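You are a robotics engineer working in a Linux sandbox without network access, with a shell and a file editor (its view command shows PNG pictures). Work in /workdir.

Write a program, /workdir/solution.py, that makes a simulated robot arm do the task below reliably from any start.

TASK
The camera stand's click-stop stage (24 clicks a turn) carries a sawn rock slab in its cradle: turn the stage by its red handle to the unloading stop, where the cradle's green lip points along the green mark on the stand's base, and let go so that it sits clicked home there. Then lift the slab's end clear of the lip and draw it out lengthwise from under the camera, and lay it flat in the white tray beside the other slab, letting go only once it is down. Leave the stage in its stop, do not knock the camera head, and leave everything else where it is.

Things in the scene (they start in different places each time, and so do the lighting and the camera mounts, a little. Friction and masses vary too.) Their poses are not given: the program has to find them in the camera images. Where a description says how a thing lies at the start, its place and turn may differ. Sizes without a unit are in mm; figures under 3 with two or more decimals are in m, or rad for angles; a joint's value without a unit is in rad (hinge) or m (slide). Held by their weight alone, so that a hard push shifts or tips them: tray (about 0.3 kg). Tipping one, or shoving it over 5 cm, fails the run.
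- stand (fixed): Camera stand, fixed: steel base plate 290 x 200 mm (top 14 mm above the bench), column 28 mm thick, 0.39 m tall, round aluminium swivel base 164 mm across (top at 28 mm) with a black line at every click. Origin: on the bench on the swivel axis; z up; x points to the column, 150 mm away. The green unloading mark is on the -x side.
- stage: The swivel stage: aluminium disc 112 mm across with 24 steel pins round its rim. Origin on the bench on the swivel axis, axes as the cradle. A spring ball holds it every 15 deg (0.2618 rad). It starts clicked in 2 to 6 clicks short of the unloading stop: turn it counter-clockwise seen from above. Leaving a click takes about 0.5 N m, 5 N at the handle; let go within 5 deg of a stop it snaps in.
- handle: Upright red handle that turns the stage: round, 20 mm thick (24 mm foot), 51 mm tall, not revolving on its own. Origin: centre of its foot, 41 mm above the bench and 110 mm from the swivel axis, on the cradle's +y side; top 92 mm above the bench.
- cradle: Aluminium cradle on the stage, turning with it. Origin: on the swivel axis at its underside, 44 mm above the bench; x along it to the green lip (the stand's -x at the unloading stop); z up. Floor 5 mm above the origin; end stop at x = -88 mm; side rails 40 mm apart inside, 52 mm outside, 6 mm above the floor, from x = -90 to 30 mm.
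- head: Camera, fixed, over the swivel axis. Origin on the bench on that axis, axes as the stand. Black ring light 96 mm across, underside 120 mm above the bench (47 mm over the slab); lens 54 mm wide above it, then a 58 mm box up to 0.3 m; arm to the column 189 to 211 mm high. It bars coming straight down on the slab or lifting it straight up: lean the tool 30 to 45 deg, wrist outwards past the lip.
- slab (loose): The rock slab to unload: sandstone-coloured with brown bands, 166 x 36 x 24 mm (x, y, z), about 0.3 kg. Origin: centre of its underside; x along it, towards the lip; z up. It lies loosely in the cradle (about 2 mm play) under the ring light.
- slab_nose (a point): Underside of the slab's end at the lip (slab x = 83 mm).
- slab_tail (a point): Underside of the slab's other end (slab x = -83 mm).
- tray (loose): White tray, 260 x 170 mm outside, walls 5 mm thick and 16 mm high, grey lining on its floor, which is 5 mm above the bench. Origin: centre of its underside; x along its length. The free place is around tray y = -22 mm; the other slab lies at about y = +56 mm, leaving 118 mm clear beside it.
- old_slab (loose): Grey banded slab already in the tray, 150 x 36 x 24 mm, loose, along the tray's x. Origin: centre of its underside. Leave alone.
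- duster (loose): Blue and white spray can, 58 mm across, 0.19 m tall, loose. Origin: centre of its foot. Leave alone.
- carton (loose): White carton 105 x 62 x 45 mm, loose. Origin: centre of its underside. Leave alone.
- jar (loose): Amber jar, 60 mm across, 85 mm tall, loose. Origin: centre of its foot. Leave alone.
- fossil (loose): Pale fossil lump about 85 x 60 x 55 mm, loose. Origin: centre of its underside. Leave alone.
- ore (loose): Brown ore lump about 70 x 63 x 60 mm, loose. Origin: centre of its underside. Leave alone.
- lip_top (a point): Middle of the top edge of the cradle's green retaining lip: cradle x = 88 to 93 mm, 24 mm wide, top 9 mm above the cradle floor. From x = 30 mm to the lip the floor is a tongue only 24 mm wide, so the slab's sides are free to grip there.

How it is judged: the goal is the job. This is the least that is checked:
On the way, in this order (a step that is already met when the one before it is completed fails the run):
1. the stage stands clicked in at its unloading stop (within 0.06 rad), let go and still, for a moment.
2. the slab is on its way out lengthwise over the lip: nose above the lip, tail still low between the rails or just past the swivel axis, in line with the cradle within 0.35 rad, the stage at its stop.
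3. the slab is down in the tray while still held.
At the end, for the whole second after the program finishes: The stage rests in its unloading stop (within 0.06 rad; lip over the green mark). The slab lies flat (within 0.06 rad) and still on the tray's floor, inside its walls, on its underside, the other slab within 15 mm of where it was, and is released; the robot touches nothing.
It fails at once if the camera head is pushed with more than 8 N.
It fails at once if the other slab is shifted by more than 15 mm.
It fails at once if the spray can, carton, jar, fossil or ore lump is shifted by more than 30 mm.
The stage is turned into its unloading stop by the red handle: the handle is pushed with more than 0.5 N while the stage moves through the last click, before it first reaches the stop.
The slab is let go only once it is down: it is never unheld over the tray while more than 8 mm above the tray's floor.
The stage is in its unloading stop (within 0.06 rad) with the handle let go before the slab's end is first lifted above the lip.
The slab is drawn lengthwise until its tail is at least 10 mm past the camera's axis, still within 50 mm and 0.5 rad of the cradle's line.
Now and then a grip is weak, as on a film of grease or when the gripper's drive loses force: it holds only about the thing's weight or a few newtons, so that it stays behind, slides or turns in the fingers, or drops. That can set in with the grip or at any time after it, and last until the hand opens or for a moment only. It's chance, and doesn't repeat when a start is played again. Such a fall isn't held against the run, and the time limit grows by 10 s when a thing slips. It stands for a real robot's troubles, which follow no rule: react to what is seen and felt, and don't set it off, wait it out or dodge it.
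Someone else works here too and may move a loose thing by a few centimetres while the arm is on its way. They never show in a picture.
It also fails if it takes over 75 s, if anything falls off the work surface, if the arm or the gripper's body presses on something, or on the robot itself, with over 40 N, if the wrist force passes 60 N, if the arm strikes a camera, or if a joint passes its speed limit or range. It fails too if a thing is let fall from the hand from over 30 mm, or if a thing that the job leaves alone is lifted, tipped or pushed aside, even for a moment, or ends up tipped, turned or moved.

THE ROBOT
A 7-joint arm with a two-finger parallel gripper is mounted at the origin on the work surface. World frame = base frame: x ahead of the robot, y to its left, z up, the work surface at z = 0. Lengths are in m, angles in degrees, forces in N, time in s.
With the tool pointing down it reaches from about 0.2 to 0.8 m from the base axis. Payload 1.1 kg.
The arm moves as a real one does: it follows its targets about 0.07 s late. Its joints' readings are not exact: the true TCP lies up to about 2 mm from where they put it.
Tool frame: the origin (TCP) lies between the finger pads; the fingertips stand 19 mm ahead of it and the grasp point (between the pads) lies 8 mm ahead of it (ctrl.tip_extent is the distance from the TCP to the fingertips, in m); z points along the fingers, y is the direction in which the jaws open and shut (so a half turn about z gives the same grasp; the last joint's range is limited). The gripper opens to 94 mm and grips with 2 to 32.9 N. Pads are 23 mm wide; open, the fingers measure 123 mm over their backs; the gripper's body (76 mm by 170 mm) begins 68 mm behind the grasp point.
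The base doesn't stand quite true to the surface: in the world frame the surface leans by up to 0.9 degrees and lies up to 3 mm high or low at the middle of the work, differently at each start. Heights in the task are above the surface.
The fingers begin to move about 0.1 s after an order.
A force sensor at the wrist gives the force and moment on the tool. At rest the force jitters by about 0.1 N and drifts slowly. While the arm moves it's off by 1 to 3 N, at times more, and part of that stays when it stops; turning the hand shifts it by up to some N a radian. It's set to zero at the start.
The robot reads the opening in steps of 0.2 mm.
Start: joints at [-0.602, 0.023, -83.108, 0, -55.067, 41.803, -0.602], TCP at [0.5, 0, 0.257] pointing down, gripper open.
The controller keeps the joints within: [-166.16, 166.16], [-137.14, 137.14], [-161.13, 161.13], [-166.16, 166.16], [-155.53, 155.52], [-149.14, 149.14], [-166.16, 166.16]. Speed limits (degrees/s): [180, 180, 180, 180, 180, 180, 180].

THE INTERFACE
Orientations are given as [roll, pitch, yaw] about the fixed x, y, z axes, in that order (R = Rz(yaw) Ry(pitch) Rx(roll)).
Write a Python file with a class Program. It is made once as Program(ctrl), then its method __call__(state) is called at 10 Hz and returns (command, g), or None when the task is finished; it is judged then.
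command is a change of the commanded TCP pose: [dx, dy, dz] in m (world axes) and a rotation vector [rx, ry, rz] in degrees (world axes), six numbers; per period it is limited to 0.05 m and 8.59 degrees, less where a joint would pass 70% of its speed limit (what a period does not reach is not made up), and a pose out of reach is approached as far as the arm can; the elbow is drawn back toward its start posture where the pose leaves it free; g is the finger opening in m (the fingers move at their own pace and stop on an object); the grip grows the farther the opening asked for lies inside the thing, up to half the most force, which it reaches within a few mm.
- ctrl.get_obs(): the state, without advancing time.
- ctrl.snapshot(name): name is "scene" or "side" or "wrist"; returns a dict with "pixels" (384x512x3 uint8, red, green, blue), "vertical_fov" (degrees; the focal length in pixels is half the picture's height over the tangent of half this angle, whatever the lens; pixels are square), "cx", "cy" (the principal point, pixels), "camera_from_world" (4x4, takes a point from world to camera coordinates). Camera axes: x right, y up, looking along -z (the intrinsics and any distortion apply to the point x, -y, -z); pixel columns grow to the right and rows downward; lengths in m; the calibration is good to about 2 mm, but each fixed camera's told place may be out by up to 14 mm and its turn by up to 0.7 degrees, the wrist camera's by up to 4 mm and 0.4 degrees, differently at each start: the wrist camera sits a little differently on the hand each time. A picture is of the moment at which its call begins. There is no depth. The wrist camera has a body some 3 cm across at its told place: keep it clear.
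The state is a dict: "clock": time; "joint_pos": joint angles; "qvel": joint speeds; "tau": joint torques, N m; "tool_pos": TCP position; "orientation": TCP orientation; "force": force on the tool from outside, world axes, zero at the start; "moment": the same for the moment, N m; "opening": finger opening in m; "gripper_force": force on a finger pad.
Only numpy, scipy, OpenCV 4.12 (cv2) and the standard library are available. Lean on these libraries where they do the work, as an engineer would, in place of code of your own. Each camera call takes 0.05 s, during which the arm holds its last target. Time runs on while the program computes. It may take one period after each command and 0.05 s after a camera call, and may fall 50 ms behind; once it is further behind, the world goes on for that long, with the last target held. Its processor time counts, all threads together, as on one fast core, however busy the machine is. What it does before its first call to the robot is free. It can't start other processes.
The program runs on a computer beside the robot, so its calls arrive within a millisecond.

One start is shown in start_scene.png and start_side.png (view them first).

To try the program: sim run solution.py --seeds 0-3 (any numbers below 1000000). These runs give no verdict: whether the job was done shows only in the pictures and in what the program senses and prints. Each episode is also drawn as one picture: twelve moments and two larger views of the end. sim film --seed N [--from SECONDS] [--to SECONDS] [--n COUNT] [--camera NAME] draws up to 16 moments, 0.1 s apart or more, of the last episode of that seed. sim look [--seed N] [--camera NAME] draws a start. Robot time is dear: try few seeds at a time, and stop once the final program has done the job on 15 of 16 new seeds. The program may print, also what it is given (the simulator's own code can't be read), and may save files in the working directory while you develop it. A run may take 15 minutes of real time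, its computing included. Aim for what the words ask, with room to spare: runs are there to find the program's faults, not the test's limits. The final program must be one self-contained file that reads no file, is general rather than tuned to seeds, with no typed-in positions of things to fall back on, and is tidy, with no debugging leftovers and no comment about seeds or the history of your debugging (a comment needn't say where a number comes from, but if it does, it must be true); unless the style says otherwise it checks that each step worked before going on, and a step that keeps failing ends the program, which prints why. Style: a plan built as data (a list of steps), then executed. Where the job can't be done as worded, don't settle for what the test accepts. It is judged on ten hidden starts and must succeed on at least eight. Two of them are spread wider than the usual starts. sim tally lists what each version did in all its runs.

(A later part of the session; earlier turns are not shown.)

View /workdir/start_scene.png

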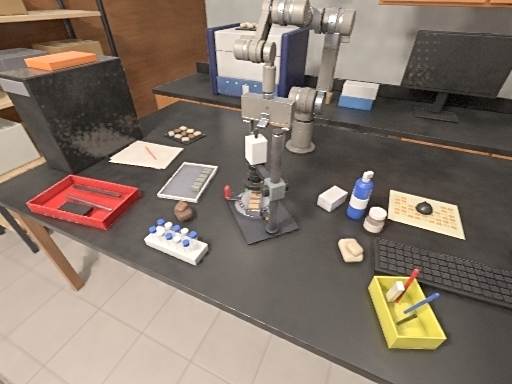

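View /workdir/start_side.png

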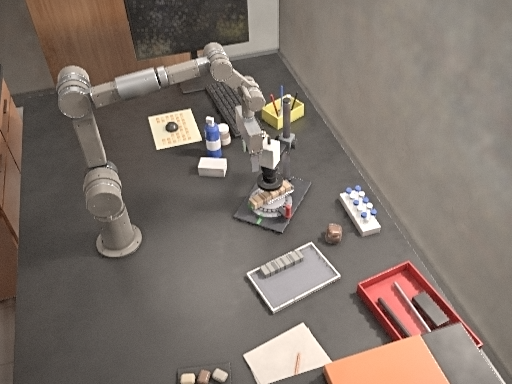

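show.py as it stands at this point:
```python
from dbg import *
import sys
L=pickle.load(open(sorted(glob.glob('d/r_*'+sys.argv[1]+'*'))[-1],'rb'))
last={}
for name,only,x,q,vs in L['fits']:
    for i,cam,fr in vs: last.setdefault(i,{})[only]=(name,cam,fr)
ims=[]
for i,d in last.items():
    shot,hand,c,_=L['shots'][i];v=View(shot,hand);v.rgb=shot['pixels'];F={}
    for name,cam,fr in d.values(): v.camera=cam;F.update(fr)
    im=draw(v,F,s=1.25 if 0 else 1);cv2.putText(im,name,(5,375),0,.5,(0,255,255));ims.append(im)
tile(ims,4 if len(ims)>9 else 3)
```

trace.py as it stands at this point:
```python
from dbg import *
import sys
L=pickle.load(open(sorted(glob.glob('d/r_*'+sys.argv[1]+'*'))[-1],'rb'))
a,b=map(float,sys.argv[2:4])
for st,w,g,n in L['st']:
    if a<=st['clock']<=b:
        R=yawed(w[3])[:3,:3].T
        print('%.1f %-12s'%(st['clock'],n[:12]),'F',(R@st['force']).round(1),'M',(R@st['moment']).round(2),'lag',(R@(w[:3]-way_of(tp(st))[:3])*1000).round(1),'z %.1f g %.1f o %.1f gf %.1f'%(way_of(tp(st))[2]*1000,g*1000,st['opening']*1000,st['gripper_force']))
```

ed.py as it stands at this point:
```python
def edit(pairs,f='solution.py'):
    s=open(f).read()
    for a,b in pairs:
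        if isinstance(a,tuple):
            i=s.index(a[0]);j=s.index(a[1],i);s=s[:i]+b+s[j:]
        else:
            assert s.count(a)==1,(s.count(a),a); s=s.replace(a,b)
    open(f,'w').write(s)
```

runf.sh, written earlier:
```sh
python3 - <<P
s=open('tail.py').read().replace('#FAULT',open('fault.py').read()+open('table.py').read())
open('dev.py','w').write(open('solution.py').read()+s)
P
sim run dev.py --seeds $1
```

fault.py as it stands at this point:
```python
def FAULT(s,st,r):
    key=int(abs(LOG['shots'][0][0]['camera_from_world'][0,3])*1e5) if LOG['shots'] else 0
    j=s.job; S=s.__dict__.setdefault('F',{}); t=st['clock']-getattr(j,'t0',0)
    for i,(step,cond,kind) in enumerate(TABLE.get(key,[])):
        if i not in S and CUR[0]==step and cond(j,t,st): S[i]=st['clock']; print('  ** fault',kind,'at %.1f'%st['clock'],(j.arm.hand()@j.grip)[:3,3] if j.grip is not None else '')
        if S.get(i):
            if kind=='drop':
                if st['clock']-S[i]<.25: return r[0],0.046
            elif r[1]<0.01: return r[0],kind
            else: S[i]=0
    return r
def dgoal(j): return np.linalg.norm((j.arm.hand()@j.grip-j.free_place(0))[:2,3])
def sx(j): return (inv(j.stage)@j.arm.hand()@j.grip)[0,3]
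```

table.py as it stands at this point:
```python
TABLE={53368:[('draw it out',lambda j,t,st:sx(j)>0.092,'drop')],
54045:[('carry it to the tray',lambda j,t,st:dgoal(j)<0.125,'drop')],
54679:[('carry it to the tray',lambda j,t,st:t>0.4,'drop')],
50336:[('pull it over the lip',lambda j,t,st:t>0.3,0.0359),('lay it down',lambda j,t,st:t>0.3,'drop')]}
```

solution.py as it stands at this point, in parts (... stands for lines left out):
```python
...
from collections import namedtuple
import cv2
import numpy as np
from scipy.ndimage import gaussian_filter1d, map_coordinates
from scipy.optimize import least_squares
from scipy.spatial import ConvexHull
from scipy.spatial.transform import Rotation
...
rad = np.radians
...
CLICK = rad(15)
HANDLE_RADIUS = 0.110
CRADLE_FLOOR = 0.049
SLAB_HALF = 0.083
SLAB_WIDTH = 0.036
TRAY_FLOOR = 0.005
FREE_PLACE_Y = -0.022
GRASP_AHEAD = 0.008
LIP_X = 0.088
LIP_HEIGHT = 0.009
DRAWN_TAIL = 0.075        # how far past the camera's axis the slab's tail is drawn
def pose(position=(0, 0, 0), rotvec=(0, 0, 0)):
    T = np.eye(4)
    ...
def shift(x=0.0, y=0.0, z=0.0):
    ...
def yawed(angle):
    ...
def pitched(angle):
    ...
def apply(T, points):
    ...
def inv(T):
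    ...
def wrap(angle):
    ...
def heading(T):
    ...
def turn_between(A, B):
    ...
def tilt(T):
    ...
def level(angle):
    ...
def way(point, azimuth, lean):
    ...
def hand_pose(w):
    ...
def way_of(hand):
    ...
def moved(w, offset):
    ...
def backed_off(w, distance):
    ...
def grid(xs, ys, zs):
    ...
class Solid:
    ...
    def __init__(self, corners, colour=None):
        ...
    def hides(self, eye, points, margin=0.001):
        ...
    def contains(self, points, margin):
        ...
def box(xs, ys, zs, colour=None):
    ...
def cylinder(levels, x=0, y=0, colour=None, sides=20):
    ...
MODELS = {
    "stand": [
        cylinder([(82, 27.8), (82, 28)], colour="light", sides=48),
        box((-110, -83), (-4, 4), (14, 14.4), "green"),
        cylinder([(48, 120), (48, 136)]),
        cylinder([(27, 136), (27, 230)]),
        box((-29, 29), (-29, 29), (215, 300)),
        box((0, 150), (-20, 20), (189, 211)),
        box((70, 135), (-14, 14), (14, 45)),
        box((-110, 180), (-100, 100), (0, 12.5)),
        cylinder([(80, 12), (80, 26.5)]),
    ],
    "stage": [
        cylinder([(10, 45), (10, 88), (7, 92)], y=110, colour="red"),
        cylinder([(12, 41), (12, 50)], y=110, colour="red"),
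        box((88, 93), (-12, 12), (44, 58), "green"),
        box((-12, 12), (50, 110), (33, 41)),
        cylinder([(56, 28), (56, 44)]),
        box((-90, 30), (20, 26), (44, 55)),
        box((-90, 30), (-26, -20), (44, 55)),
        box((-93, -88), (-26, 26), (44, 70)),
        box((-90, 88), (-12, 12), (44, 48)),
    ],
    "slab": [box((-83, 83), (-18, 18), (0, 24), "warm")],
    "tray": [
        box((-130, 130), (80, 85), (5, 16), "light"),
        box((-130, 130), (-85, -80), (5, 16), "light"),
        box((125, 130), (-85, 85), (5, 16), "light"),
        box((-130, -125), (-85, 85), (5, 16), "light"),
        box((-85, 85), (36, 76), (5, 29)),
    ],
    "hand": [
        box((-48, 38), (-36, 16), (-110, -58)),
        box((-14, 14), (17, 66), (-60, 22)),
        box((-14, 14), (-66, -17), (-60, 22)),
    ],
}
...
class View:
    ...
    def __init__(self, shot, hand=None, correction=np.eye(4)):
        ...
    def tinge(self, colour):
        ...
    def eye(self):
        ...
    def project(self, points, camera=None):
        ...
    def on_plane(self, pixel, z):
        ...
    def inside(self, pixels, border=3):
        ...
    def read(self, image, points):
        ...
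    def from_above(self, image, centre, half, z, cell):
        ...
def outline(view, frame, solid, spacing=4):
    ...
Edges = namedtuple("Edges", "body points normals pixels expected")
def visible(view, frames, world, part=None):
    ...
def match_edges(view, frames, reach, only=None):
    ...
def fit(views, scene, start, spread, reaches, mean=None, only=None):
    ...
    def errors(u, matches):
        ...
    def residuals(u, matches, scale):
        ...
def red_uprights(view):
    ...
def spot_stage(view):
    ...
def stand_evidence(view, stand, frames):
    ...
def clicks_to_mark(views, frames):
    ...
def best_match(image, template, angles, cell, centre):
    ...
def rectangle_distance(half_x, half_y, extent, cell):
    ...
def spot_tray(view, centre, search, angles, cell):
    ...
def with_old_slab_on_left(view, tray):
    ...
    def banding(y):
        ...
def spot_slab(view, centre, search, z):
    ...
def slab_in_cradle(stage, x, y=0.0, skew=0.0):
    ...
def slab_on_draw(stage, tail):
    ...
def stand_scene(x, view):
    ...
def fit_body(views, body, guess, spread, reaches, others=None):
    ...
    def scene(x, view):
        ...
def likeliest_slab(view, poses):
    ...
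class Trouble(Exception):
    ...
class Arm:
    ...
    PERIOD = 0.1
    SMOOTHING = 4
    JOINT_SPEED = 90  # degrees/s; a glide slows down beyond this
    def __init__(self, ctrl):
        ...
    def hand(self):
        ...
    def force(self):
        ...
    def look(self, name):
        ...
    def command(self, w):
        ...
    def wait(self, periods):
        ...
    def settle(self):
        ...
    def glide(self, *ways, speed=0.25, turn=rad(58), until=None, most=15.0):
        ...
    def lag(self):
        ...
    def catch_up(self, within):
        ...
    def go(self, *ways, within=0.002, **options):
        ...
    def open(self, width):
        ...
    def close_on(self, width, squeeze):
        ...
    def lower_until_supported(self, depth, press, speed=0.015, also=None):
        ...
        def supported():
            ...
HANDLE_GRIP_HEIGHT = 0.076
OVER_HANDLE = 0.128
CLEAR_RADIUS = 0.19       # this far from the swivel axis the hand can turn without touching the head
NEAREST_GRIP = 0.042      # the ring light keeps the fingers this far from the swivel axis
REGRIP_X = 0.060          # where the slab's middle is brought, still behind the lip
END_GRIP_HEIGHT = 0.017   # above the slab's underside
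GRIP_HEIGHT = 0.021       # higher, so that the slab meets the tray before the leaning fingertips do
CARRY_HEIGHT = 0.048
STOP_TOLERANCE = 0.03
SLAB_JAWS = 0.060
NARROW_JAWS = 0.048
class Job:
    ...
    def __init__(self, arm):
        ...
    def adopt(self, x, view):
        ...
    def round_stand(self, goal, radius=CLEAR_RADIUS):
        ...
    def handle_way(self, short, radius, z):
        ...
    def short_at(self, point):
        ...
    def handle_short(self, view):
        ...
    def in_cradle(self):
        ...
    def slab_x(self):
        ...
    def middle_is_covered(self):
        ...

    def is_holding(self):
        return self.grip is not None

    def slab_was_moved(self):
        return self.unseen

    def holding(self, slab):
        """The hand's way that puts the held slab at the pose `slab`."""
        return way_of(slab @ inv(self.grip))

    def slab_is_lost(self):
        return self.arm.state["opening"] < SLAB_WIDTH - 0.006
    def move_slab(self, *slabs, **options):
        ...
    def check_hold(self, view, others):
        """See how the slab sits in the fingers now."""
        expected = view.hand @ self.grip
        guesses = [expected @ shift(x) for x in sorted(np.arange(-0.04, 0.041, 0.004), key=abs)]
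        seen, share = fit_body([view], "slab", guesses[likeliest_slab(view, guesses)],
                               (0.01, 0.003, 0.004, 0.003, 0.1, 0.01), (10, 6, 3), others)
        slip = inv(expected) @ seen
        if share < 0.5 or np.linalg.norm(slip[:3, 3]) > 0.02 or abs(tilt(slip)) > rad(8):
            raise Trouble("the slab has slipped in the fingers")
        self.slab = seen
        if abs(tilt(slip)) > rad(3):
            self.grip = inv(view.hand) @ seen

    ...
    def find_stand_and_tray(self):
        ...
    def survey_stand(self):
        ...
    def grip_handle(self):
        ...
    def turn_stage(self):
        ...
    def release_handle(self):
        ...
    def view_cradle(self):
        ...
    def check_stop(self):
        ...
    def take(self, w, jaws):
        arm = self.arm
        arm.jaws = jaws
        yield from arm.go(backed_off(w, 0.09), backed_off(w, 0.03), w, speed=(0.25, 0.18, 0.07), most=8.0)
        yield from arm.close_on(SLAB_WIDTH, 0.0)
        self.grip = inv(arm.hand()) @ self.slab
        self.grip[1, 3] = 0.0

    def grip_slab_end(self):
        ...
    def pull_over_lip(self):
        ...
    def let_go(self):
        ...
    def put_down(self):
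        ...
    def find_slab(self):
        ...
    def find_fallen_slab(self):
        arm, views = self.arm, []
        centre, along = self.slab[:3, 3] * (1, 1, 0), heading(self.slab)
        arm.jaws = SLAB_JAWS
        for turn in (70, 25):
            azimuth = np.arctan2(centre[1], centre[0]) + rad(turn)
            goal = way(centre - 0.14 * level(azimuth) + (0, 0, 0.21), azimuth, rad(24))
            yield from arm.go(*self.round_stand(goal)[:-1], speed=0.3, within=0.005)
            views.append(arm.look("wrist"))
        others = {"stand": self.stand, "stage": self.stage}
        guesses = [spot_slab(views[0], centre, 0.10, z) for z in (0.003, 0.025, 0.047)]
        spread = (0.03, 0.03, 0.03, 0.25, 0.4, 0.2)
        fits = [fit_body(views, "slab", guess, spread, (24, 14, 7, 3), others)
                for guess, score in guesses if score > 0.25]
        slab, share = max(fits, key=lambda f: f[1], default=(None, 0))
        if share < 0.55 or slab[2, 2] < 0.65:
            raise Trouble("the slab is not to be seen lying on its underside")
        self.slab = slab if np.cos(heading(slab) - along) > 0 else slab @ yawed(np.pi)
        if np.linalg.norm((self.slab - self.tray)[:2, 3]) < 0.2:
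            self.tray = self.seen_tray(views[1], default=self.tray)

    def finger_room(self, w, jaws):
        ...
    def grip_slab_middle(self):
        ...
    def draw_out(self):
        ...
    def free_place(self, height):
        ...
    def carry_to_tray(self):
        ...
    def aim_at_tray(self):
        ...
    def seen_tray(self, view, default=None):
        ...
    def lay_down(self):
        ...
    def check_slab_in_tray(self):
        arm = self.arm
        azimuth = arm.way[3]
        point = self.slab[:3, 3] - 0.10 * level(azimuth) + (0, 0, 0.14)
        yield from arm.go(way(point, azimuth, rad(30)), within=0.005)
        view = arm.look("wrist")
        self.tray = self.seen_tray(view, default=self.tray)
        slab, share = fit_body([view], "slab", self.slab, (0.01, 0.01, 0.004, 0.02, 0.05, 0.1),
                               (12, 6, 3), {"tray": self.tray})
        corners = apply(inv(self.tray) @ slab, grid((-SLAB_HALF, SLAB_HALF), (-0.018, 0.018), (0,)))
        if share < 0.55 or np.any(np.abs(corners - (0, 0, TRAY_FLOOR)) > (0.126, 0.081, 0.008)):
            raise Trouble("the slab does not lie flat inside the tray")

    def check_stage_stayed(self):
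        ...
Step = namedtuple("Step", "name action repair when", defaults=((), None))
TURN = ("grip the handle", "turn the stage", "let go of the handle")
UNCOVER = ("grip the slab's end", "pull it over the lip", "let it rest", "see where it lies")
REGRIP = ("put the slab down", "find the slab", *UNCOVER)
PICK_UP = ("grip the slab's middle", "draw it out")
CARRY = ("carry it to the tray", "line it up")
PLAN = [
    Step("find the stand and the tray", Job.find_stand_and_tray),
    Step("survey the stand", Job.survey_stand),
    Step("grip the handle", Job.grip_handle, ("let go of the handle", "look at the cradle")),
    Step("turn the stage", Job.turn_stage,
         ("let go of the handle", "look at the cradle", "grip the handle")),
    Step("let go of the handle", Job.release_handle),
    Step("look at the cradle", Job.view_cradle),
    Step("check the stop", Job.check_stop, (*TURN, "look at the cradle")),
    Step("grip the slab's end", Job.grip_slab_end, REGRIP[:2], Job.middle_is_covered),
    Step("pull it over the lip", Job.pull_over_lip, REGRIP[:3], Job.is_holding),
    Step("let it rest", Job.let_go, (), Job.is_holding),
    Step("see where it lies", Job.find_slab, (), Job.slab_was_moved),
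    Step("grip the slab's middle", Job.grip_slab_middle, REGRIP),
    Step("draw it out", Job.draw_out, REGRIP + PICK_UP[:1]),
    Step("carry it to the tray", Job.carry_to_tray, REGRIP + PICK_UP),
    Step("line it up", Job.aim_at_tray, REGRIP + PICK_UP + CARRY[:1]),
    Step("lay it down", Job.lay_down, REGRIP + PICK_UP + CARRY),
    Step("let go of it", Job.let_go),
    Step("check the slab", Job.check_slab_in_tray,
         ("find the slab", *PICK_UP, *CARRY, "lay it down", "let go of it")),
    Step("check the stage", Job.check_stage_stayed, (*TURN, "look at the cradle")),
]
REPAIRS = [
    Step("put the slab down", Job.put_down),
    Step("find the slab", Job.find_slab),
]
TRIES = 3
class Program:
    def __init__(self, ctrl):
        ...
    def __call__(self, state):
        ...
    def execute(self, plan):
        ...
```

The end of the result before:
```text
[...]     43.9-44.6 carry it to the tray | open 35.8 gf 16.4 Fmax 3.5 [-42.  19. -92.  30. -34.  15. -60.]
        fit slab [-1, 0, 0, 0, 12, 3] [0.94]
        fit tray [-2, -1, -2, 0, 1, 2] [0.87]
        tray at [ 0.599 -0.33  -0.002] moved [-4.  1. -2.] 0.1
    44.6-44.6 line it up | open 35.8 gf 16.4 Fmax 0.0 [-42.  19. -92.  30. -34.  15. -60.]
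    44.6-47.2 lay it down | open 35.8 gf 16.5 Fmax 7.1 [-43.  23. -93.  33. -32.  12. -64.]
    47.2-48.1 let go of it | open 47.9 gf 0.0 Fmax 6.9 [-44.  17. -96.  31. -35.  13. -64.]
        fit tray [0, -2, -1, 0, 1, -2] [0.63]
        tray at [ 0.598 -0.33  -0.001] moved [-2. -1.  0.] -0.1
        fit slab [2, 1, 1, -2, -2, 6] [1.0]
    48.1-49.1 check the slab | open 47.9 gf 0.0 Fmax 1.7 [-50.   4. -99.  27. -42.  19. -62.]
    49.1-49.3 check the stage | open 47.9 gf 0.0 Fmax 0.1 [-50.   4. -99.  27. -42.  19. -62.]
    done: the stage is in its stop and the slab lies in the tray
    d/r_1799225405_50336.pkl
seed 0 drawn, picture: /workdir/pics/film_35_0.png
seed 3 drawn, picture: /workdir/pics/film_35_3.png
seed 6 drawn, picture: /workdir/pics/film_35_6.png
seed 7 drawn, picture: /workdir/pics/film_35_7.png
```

```bash
cd /workdir; python3 show.py 1799225415; mv m1.png m2.png; python3 show.py 1799225404; python3 trace.py 1799225405_50336 35 36.5
```

View /workdir/m2.png

View /workdir/m1.png

```text
35.0 lay it down  F [-0.5 -0.4 -2.6] M [ 0.    0.72 -0.01] lag [-2.1 -0.9 -4.1] z 70.7 g 0.0 o 35.8 gf 16.4
35.1 lay it down  F [-0.  -0.4 -2.5] M [-0.    0.71 -0.01] lag [-3.7 -2.6 -7.3] z 70.5 g 0.0 o 35.8 gf 16.4
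35.2 lay it down  F [-0.  -0.1 -2.2] M [0.04 0.67 0.04] lag [ -6.2  -4.6 -12. ] z 70.4 g 0.0 o 35.8 gf 16.4
35.3 lay it down  F [ 0.  -0.5  0.6] M [-0.01  0.36 -0.01] lag [ -6.3  -3.4 -13.7] z 67.2 g 0.0 o 44.0 gf 0.0
35.4 lay it down  F [-0.7 -0.1  0.3] M [-0.02  0.39 -0.01] lag [ -4.3  -1.6 -12.5] z 60.8 g 0.0 o 45.7 gf 0.0
35.5 lay it down  F [-0.7 -0.   0.2] M [-0.01  0.37  0.  ] lag [ -2.5  -0.3 -11.6] z 54.6 g 0.0 o 45.9 gf 0.0
35.6 lay it down  F [-0.7 -0.1  0.7] M [-0.01  0.39 -0.  ] lag [-1.2  0.  -9.2] z 48.3 g 0.0 o 33.5 gf 0.0
35.7 put the slab F [-1.3  0.1 -0.5] M [-0.   0.4  0. ] lag [-2.3 -0.6 -1.3] z 42.4 g 0.0 o 13.9 gf 0.0
35.8 put the slab F [-0.4  2.3  6.8] M [ 0.36 -0.42  0.26] lag [-6.7 -1.3  3.8] z 41.6 g 0.0 o 2.0 gf 3.1
35.9 put the slab F [1.  0.2 1.4] M [ 0.01 -0.03 -0.  ] lag [-10.4  -0.7  10. ] z 41.8 g 0.0 o 0.4 gf 0.9
36.0 put the slab F [-1.2 -0.  -1.8] M [0.   0.42 0.01] lag [-11.6  -1.3  17. ] z 43.3 g 0.0 o 0.4 gf 0.0
36.1 put the slab F [-0.3 -0.8  0.8] M [-0.01  0.39  0.01] lag [-10.2  -1.   15.5] z 51.1 g 0.0 o 0.4 gf 0.0
36.2 put the slab F [-2.1 -0.5  1. ] M [-0.01  0.38 -0.01] lag [-7.5  0.1  8.9] z 61.9 g 0.0 o 0.4 gf 0.0
36.3 put the slab F [-0.4  0.   0.2] M [-0.01  0.38 -0.  ] lag [-4.6  0.8  3.4] z 69.6 g 0.0 o 0.4 gf 0.0
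36.4 find the sla F [-0.9  0.   0.6] M [-0.01  0.39 -0.  ] lag [-3.8 -2.   4. ] z 73.2 g 60.0 o 0.4 gf 0.0
```

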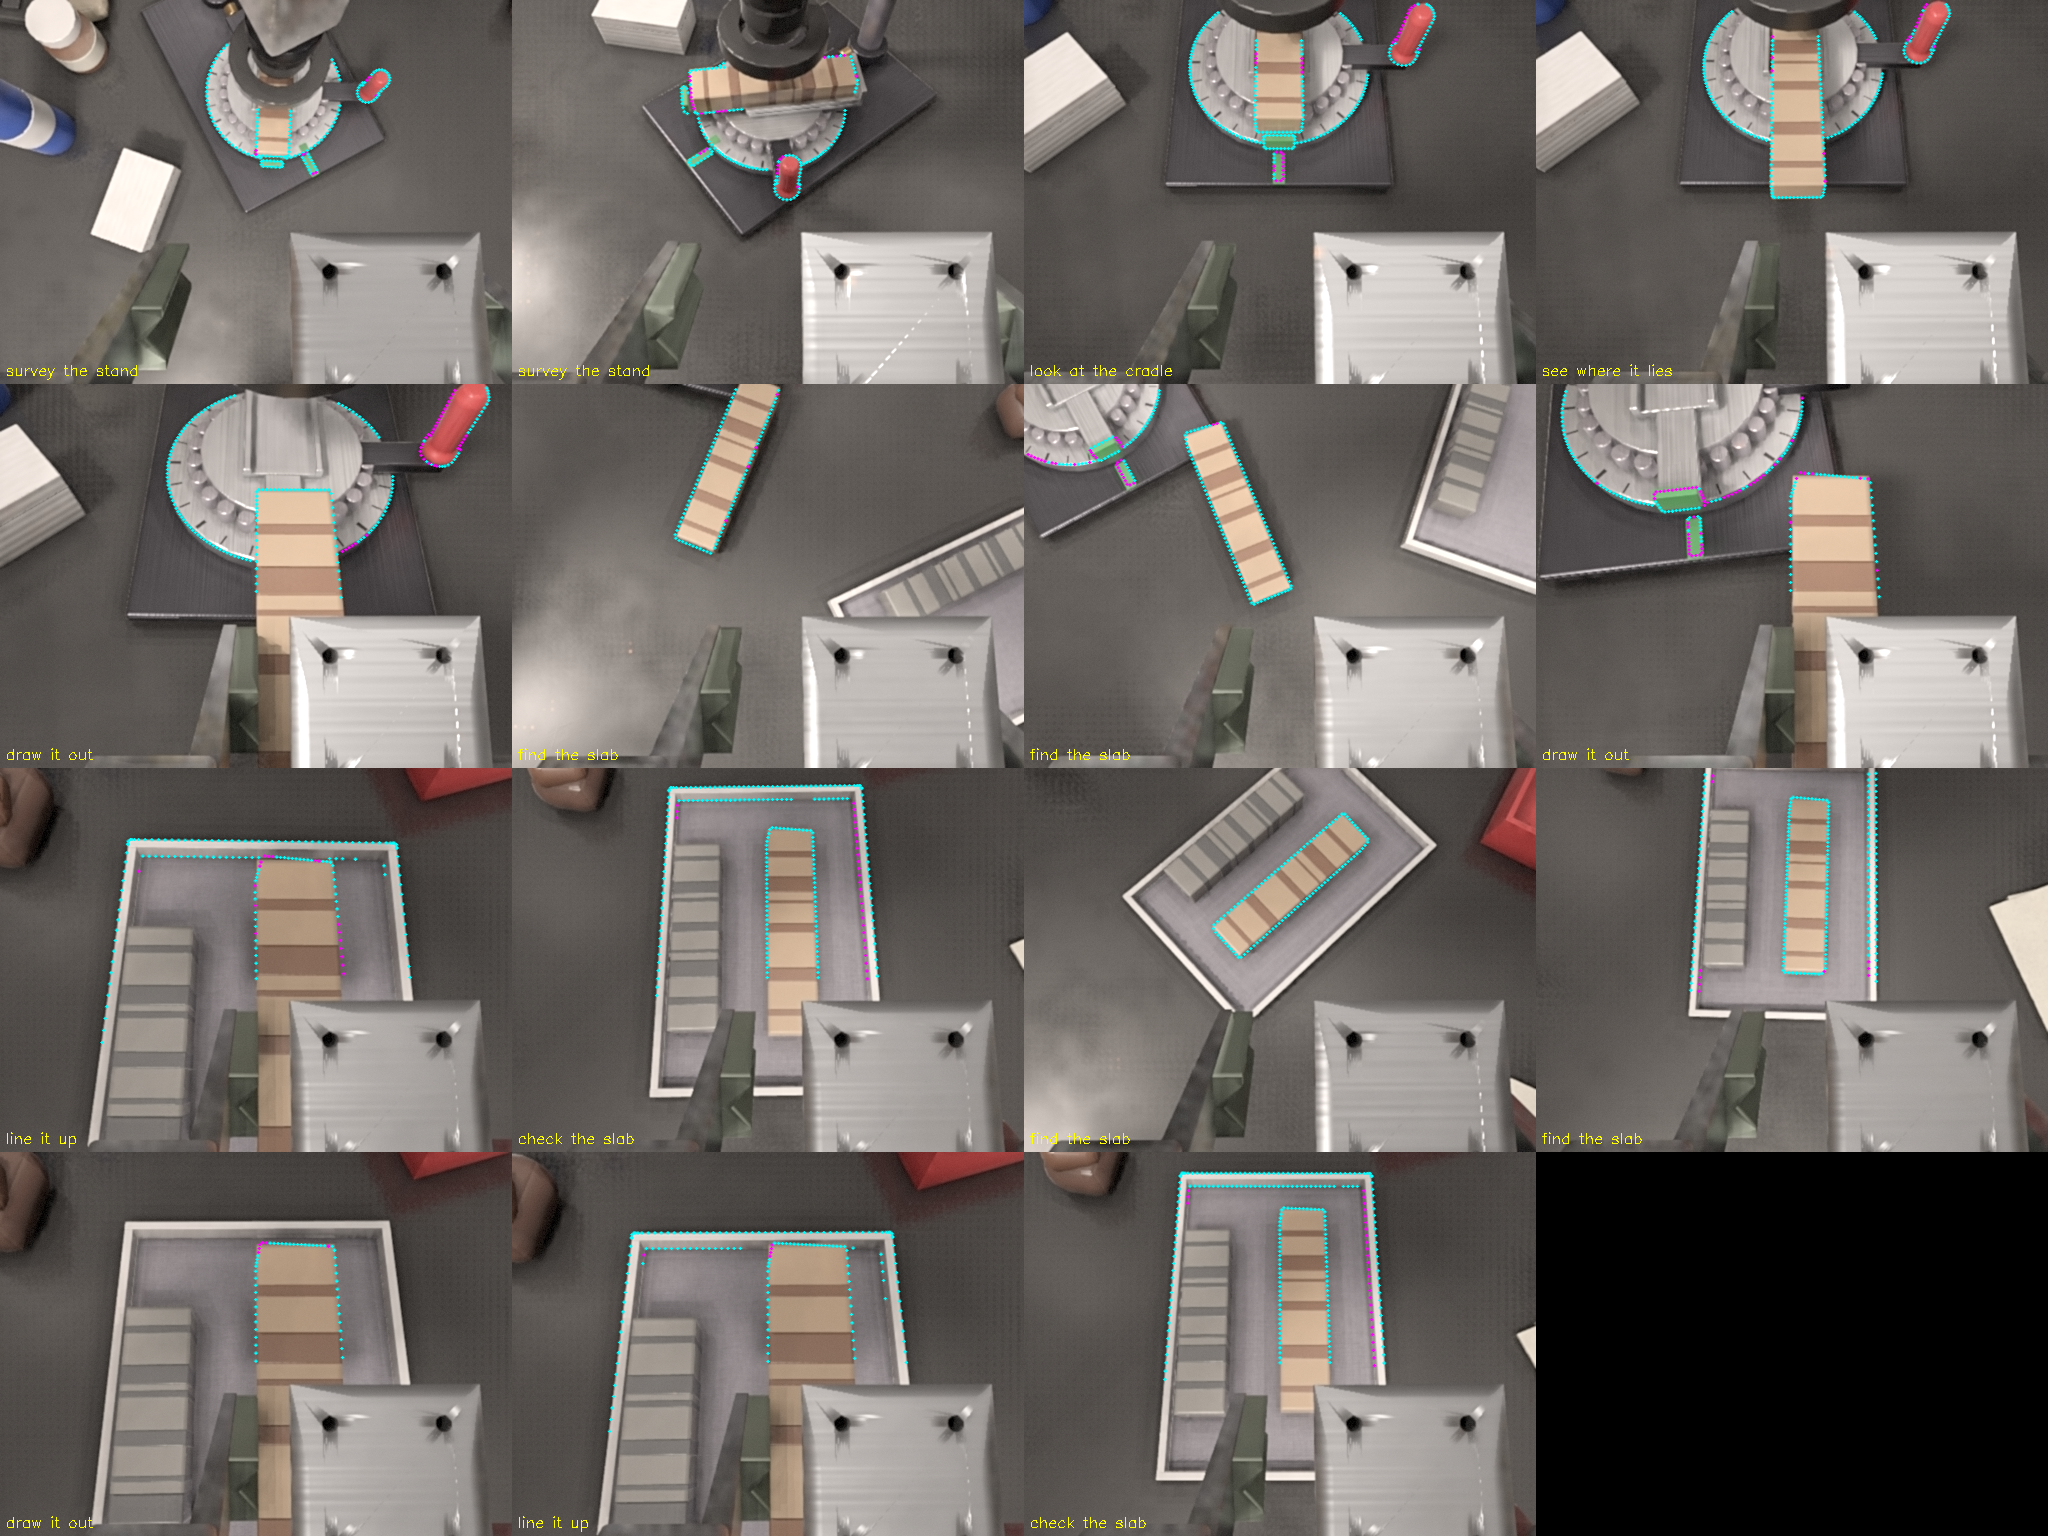

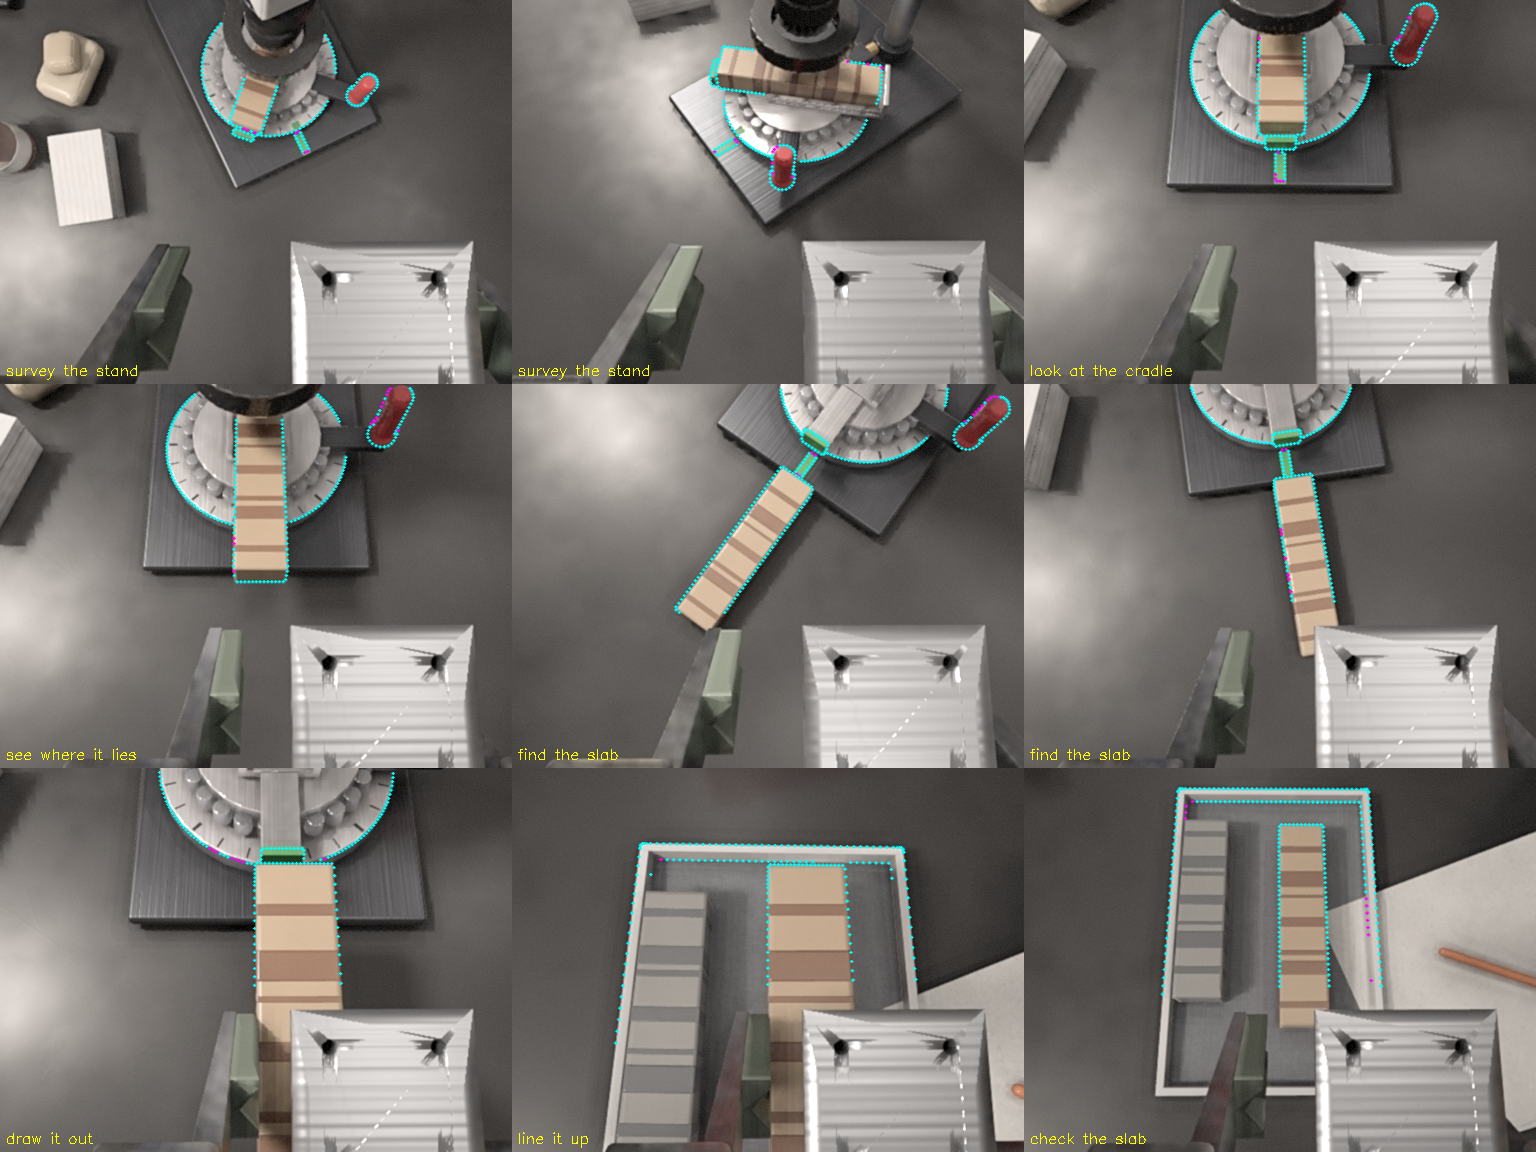

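```bash
cd /workdir; python3 - <<'E'
from ed import edit
edit([
('''        self.grip = inv(arm.hand()) @ self.slab
        self.grip[1, 3] = 0.0
''','''        self.note_grip(arm.hand(), self.slab)
'''),
("            self.grip = inv(view.hand) @ seen\n","            self.note_grip(view.hand, seen)\n"),
('''    def holding(self, slab):''','''    def note_grip(self, hand, slab):
        """Note the slab's pose in the hand; the jaws centre and square it."""
        facing = yawed(way_of(hand)[3] + np.pi)
        self.grip = inv(hand) @ pose(slab[:3, 3]) @ facing @ pitched(-tilt(slab))
        self.grip[1, 3] = 0.0

    def holding(self, slab):'''),
("centre, 0.10, z) for z in","centre, 0.13, z) for z in"),
("(0.03, 0.03, 0.03, 0.25, 0.4, 0.2)","(0.03, 0.03, 0.03, 0.06, 0.4, 0.2)"),
('''        if share < 0.55 or slab[2, 2] < 0.65:
            raise Trouble("the slab is not to be seen lying on its underside")
        self.slab = slab if np.cos(heading(slab) - along) > 0 else slab @ yawed(np.pi)
''','''        found = share > 0.55 and slab[2, 2] > 0.65
        if not found:
            slab, score = spot_slab(arm.look("side"), centre, 0.22, 0.005)
        if found or score > 0.35:
            self.slab = slab if np.cos(heading(slab) - along) > 0 else slab @ yawed(np.pi)
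        if not found:
            raise Trouble("the slab is not to be seen lying on its underside")
'''),
('''        slab, share = fit_body([view], "slab", self.slab, (0.01''','''        local = inv(self.tray) @ self.slab
        flat = self.tray @ shift(*local[:2, 3], TRAY_FLOOR) @ yawed(heading(local))
        slab, share = fit_body([view], "slab", flat, (0.01'''),
("(0.126, 0.081, 0.008)","(0.126, 0.081, 0.009)"),
])
s=open('fault.py').read().replace("            if kind=='drop':","            if kind=='tray': j.tray=j.tray@shift(-.03,.035)@yawed(.2); S[i]=0\n            elif kind=='drop':")
open('fault.py','w').write(s)
E
cat > table.py <<'E'
TABLE={53368:[('carry it to the tray',lambda j,t,st:dgoal(j)<0.085,'drop')],
54045:[('carry it to the tray',lambda j,t,st:dgoal(j)<0.065,'drop')],
54679:[('draw it out',lambda j,t,st:t>0.1,'tray'),('draw it out',lambda j,t,st:t>0.2,0.0363)],
51896:[('pull it over the lip',lambda j,t,st:t>0.9,'drop'),('carry it to the tray',lambda j,t,st:t>0.05,'drop')]}
E
bash runf.sh 0,3,6,5 2>&1 | cut -c1-150 | awk '/^seed/{p=0} /fault/{p=1} p||/^seed|peaks/'
```

```text
seed 0: ran (49.41 s, 0.61 s of it while the program computed)
  peaks (forces smoothed over 0.04 s; joint_speed as a share of its limit): {'wrist_N': 17.31, 'joint_speed': 0.68}
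      ** fault drop at 34.4 [ 0.4792 -0.4245  0.0641]
    31.6-35.0 carry it to the tray | open 13.9 gf 0.0 Fmax 4.0 [ -66.   33.  -79.   44.  -37.   34. -101.]
    35.0 s, carry it to the tray: the slab slipped out of the fingers
    35.0-35.7 put the slab down | open 0.4 gf 0.0 Fmax 1.8 [-69.  28. -81.  44. -39.  34. -99.]
        fit slab [2, 1, 1, 22, -32, 15] [1.0]
        fit slab [-7, -3, -21, 22, -33, 14] [1.0]
        fit slab [-19, -4, -43, 22, -33, 14] [1.0]
        fit tray [1, -2, 0, 1, 0, -15] [0.91]
        tray at [ 0.492 -0.482 -0.   ] moved [-0. -7. -0.] -0.9
    35.7-38.2 find the slab | open 60.0 gf 0.0 Fmax 2.4 [-62.  -4. -96.  17. -46.  25. -45.]
    38.2-41.5 grip the slab's middle | open 35.8 gf 16.5 Fmax 3.9 [-59.  28. -85.  31. -33.  19. -71.]
        fit slab [0, 2, 1, 0, 3, 1] [1.0]
    41.5-42.7 draw it out | open 35.8 gf 16.4 Fmax 3.5 [-60.  24. -85.  32. -35.  20. -71.]
    42.7-43.4 carry it to the tray | open 35.8 gf 16.4 Fmax 3.5 [-59.  21. -89.  31. -35.  17. -66.]
        fit slab [0, 2, 1, 0, 5, 2] [1.0]
        fit tray [0, 1, -1, 2, 1, -1] [0.87]
        tray at [ 0.494 -0.483 -0.001] moved [ 2. -1. -1.] -0.1
    43.4-43.4 line it up | open 35.8 gf 16.4 Fmax 0.0 [-59.  21. -89.  31. -35.  17. -66.]
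    43.4-45.9 lay it down | open 35.8 gf 16.5 Fmax 5.6 [-59.  25. -90.  34. -33.  15. -69.]
    45.9-46.8 let go of it | open 47.9 gf 0.0 Fmax 7.1 [-61.  20. -92.  32. -35.  16. -68.]
        fit tray [1, -1, -1, 3, 0, 1] [0.9]
        tray at [ 0.493 -0.482 -0.001] moved [-1.  0.  0.] 0.1
        fit slab [3, 1, 3, -11, 3, 6] [1.0]
    46.8-47.8 check the slab | open 47.9 gf 0.0 Fmax 2.0 [-67.   8. -95.  28. -42.  22. -67.]
    47.8-48.1 check the stage | open 47.9 gf 0.0 Fmax 0.3 [-67.   8. -95.  28. -42.  22. -67.]
    done: the stage is in its stop and the slab lies in the tray
    d/r_1799225496_53368.pkl
seed 3: ran (49.38 s, 0.47 s of it while the program computed)
  peaks (forces smoothed over 0.04 s; joint_speed as a share of its limit): {'wrist_N': 19.86, 'joint_speed': 0.64}
      ** fault drop at 33.9 [ 0.5162 -0.3427  0.0592]
    32.7-34.5 carry it to the tray | open 13.9 gf 0.0 Fmax 4.7 [ -59.   33.  -78.   42.  -41.   36. -106.]
    34.5 s, carry it to the tray: the slab slipped out of the fingers
    34.5-35.1 put the slab down | open 0.4 gf 0.0 Fmax 1.1 [ -61.   28.  -80.   42.  -43.   36. -104.]
        fit slab [0, 0, 2, -5, 10, -14] [0.93]
        fit slab [6, -1, -20, -5, 10, -14] [0.93]
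        fit slab [13, -1, -42, -5, 10, -14] [0.92]
        fit tray [-3, -1, 0, 0, -2, 21] [0.85]
        tray at [ 0.526 -0.39  -0.   ] moved [ -6. -11.  -0.] 1.2
    35.1-37.7 find the slab | open 60.0 gf 0.0 Fmax 2.1 [ -55.   -9. -100.   17.  -48.   23.  -46.]
    37.7-41.0 grip the slab's middle | open 35.8 gf 16.4 Fmax 4.1 [-54.  33. -79.  34. -38.  30. -96.]
        fit slab [3, 2, 1, 0, 3, 1] [0.96]
    41.0-42.2 draw it out | open 35.8 gf 16.4 Fmax 5.0 [-54.  30. -78.  34. -40.  32. -94.]
    42.2-43.4 carry it to the tray | open 35.8 gf 16.4 Fmax 4.4 [-54.  22. -88.  34. -38.  23. -82.]
        fit slab [2, 2, 1, 0, 0, 0] [1.0]
        fit tray [3, -1, -1, 0, -1, 4] [0.64]
        tray at [ 0.534 -0.389 -0.001] moved [ 8. -1. -1.] 0.2
    43.4-43.4 line it up | open 35.8 gf 16.4 Fmax 0.0 [-54.  22. -88.  34. -38.  23. -82.]
    43.4-45.9 lay it down | open 35.8 gf 16.4 Fmax 5.9 [-53.  26. -88.  36. -36.  21. -85.]
    45.9-46.8 let go of it | open 47.9 gf 0.0 Fmax 5.9 [-56.  22. -89.  35. -39.  23. -84.]
        fit tray [0, 0, -1, 1, -2, -1] [0.75]
        tray at [ 0.527 -0.39  -0.001] moved [-7.  0.  0.] -0.1
        fit slab [3, 2, 4, 2, 4, 3] [0.96]
    46.8-47.8 check the slab | open 47.9 gf 0.0 Fmax 1.7 [-62.  13. -89.  31. -44.  29. -83.]
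    47.8-48.0 check the stage | open 47.9 gf 0.0 Fmax 0.3 [-62.  13. -89.  31. -44.  29. -83.]
    done: the stage is in its stop and the slab lies in the tray
    d/r_1799225497_54045.pkl
seed 6: ran (54.49 s, 0.59 s of it while the program computed)
  peaks (forces smoothed over 0.04 s; joint_speed as a share of its limit): {'wrist_N': 35.27, 'joint_speed': 0.66}
      ** fault tray at 28.2 [0.484  0.0796 0.0587]
      ** fault 0.0363 at 28.4 [0.48   0.0779 0.0596]
        fit slab [0, -3, 0, 0, 6, 2] [0.04]
    28.1-30.6 draw it out | open 36.2 gf 0.0 Fmax 4.3 [ -38.  -31. -139.   44.  -54.   16.  -95.]
    30.6 s, draw it out: the slab has slipped in the fingers
    30.6-35.4 put the slab down | open 47.9 gf 0.0 Fmax 36.0 [ -14.  -14. -129.   39.  -43.    8.  -78.]
    35.4 s, put the slab down: the hand met something in its way
    35.4-36.2 put the slab down | open 47.9 gf 0.0 Fmax 6.0 [ -18.  -21. -130.   37.  -47.   10.  -76.]
        fit None [526, 118, 2, 0, 5, 714, -1, 0, 2, 0, 1, 0, -14, 84, 1, 3] [1.0, 0.67, 0.11]
        fit slab [0, 1, 7, 52, -1, 30] [0.96]
        fit slab [0, 5, -14, 53, 13, -53] [0.98]
        fit slab [-2, 9, -34, 52, 51, 41] [0.98]
    36.2-39.9 find the slab | open 60.0 gf 0.0 Fmax 2.6 [ -23.  -40. -121.   20.  -64.   22.  -56.]
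    39.9-42.9 grip the slab's middle | open 35.8 gf 16.4 Fmax 3.2 [ -35.  -26. -138.   34.  -52.   12.  -92.]
        fit slab [3, 1, 1, 0, 35, 0] [1.0]
    42.9-44.2 draw it out | open 35.8 gf 16.4 Fmax 4.7 [ -36.  -32. -135.   33.  -58.   15.  -87.]
    44.2-47.7 carry it to the tray | open 35.8 gf 16.4 Fmax 5.0 [ -45.    6. -107.   32.  -36.   13.  -66.]
        fit slab [-2, 1, 0, 0, -15, -2] [1.0]
        fit tray [-3, -1, 3, -1, 1, -5] [0.87]
        tray at [ 0.551 -0.328  0.003] moved [ 23. -45.   3.] -12.3
        fit slab [2, 2, -1, 0, -13, -2] [1.0]
        fit tray [-2, -2, 3, 0, 1, -2] [0.87]
        tray at [ 0.55  -0.328  0.003] moved [-0.  0. -0.] -0.1
    47.7-48.8 line it up | open 35.8 gf 16.4 Fmax 4.0 [ -43.    9. -103.   26.  -33.   10.  -50.]
    48.8-51.0 lay it down | open 35.8 gf 16.5 Fmax 5.7 [ -43.   13. -104.   29.  -31.    7.  -54.]
    51.0-51.9 let go of it | open 47.9 gf 0.0 Fmax 5.6 [ -45.    6. -107.   27.  -34.    9.  -52.]
        fit tray [-3, -2, 4, -1, 1, 1] [0.82]
        tray at [ 0.548 -0.328  0.004] moved [-2. -0.  2.] 0.1
        fit slab [5, 2, 3, 1, 2, 1] [1.0]
    51.9-52.9 check the slab | open 47.9 gf 0.0 Fmax 1.8 [ -50.   -9. -109.   23.  -43.   15.  -50.]
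    52.9-53.1 check the stage | open 47.9 gf 0.0 Fmax 0.3 [ -50.   -9. -109.   23.  -43.   15.  -50.]
    done: the stage is in its stop and the slab lies in the tray
    d/r_1799225499_54679.pkl
seed 5: ran (56.56 s, 0.51 s of it while the program computed)
  peaks (forces smoothed over 0.04 s; joint_speed as a share of its limit): {'wrist_N': 17.29, 'joint_speed': 0.62}
      ** fault drop at 23.3 [0.5943 0.0899 0.0585]
    22.3-24.0 pull it over the lip | open 34.5 gf 16.4 Fmax 17.3 [ -20.   -6. -120.   44.  -42.   11.  -85.]
    24.0 s, pull it over the lip: the hand met something in its way
    24.0-25.5 put the slab down | open 47.9 gf 0.0 Fmax 16.4 [ -22.  -10. -120.   42.  -45.   14.  -84.]
        fit None [594, 91, 0, 3, -1, 7008, 0, 3, -1, 4, 0, 0, -6, 4, 2, 5] [0.95, 0.82, 0.96]
    25.5-26.5 find the slab | open 47.9 gf 0.0 Fmax 2.5 [ -35.  -20. -118.   33.  -54.   23.  -83.]
    26.5-29.4 grip the slab's end | open 36.0 gf 16.4 Fmax 3.1 [ -20.   -0. -121.   55.  -39.   10.  -96.]
    29.4-33.3 pull it over the lip | open 36.0 gf 16.4 Fmax 4.1 [ -24.   -7. -123.   47.  -43.   12.  -91.]
    33.3-34.2 let it rest | open 47.9 gf 0.0 Fmax 2.2 [ -28.  -13. -124.   44.  -46.   15.  -89.]
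        fit None [594, 91, 0, 3, 0, 7008, 0, 3, -1, 4, 0, 0, -9, 59, 1, 2] [1.0, 0.72, 0.89]
    34.2-35.1 see where it lies | open 47.9 gf 0.0 Fmax 2.8 [ -35.  -20. -118.   33.  -54.   22.  -83.]
    35.1-38.1 grip the slab's middle | open 36.0 gf 7.1 Fmax 2.8 [ -16.   -3. -117.   40.  -41.   11.  -79.]
        fit slab [5, 0, 2, 0, 17, -4] [1.0]
    38.1-40.2 draw it out | open 35.8 gf 16.4 Fmax 3.9 [ -34.  -14. -127.   46.  -47.   16.  -96.]
      ** fault drop at 40.3 [ 0.4768 -0.0156  0.0668]
    40.2-40.9 carry it to the tray | open 13.9 gf 0.0 Fmax 3.7 [ -46.  -10. -124.   45.  -48.   22. -105.]
    40.9 s, carry it to the tray: the slab slipped out of the fingers
    40.9-41.6 put the slab down | open 0.4 gf 0.0 Fmax 2.8 [ -52.  -12. -121.   42.  -52.   26. -105.]
        fit slab [7, 5, 8, 119, -99, -52] [0.98]
        fit slab [12, 9, -14, 123, -92, 34] [0.98]
        fit slab [18, 16, -36, 122, -92, 34] [0.98]
    41.6-44.0 find the slab | open 60.0 gf 0.0 Fmax 3.5 [ -47.  -45. -123.   21.  -67.   22.  -58.]
    44.0-47.1 grip the slab's middle | open 35.8 gf 16.4 Fmax 2.6 [ -33.  -15. -135.   44.  -42.    7.  -86.]
        fit slab [-1, 1, -1, 0, -25, 0] [0.93]
    47.1-48.5 draw it out | open 35.8 gf 16.4 Fmax 4.0 [ -28.  -20. -127.   31.  -47.    9.  -68.]
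    48.5-50.8 carry it to the tray | open 35.8 gf 16.4 Fmax 4.4 [ -58.  -11. -122.   35.  -45.   16.  -85.]
        fit slab [0, 1, -1, 0, -26, 0] [1.0]
        fit tray [-1, -2, -2, 2, 0, 13] [0.73]
        tray at [ 0.395 -0.238 -0.002] moved [-1.  3. -2.] -2.3
    50.8-50.8 line it up | open 35.8 gf 16.4 Fmax 0.0 [ -58.  -11. -122.   35.  -45.   16.  -85.]
    50.8-53.1 lay it down | open 35.8 gf 16.4 Fmax 8.5 [ -57.   -7. -126.   38.  -42.   12.  -88.]
    53.1-54.0 let go of it | open 47.9 gf 0.0 Fmax 9.0 [ -61.  -14. -126.   35.  -47.   14.  -86.]
        fit tray [-1, -2, -2, 4, 0, 2] [0.76]
        tray at [ 0.393 -0.238 -0.002] moved [-2. -0.  0.] 0.1
        fit slab [3, 0, 2, -10, -1, -3] [1.0]
    54.0-55.0 check the slab | open 47.9 gf 0.0 Fmax 2.1 [ -72.  -25. -122.   30.  -57.   23.  -86.]
    55.0-55.2 check the stage | open 47.9 gf 0.0 Fmax 0.9 [ -72.  -25. -122.   30.  -57.   23.  -86.]
    done: the stage is in its stop and the slab lies in the tray
    d/r_1799225508_51896.pkl
seed 0 drawn, picture: /workdir/pics/film_39_0.png
seed 3 drawn, picture: /workdir/pics/film_39_3.png
seed 5 drawn, picture: /workdir/pics/film_39_5.png
seed 6 drawn, picture: /workdir/pics/film_39_6.png
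```

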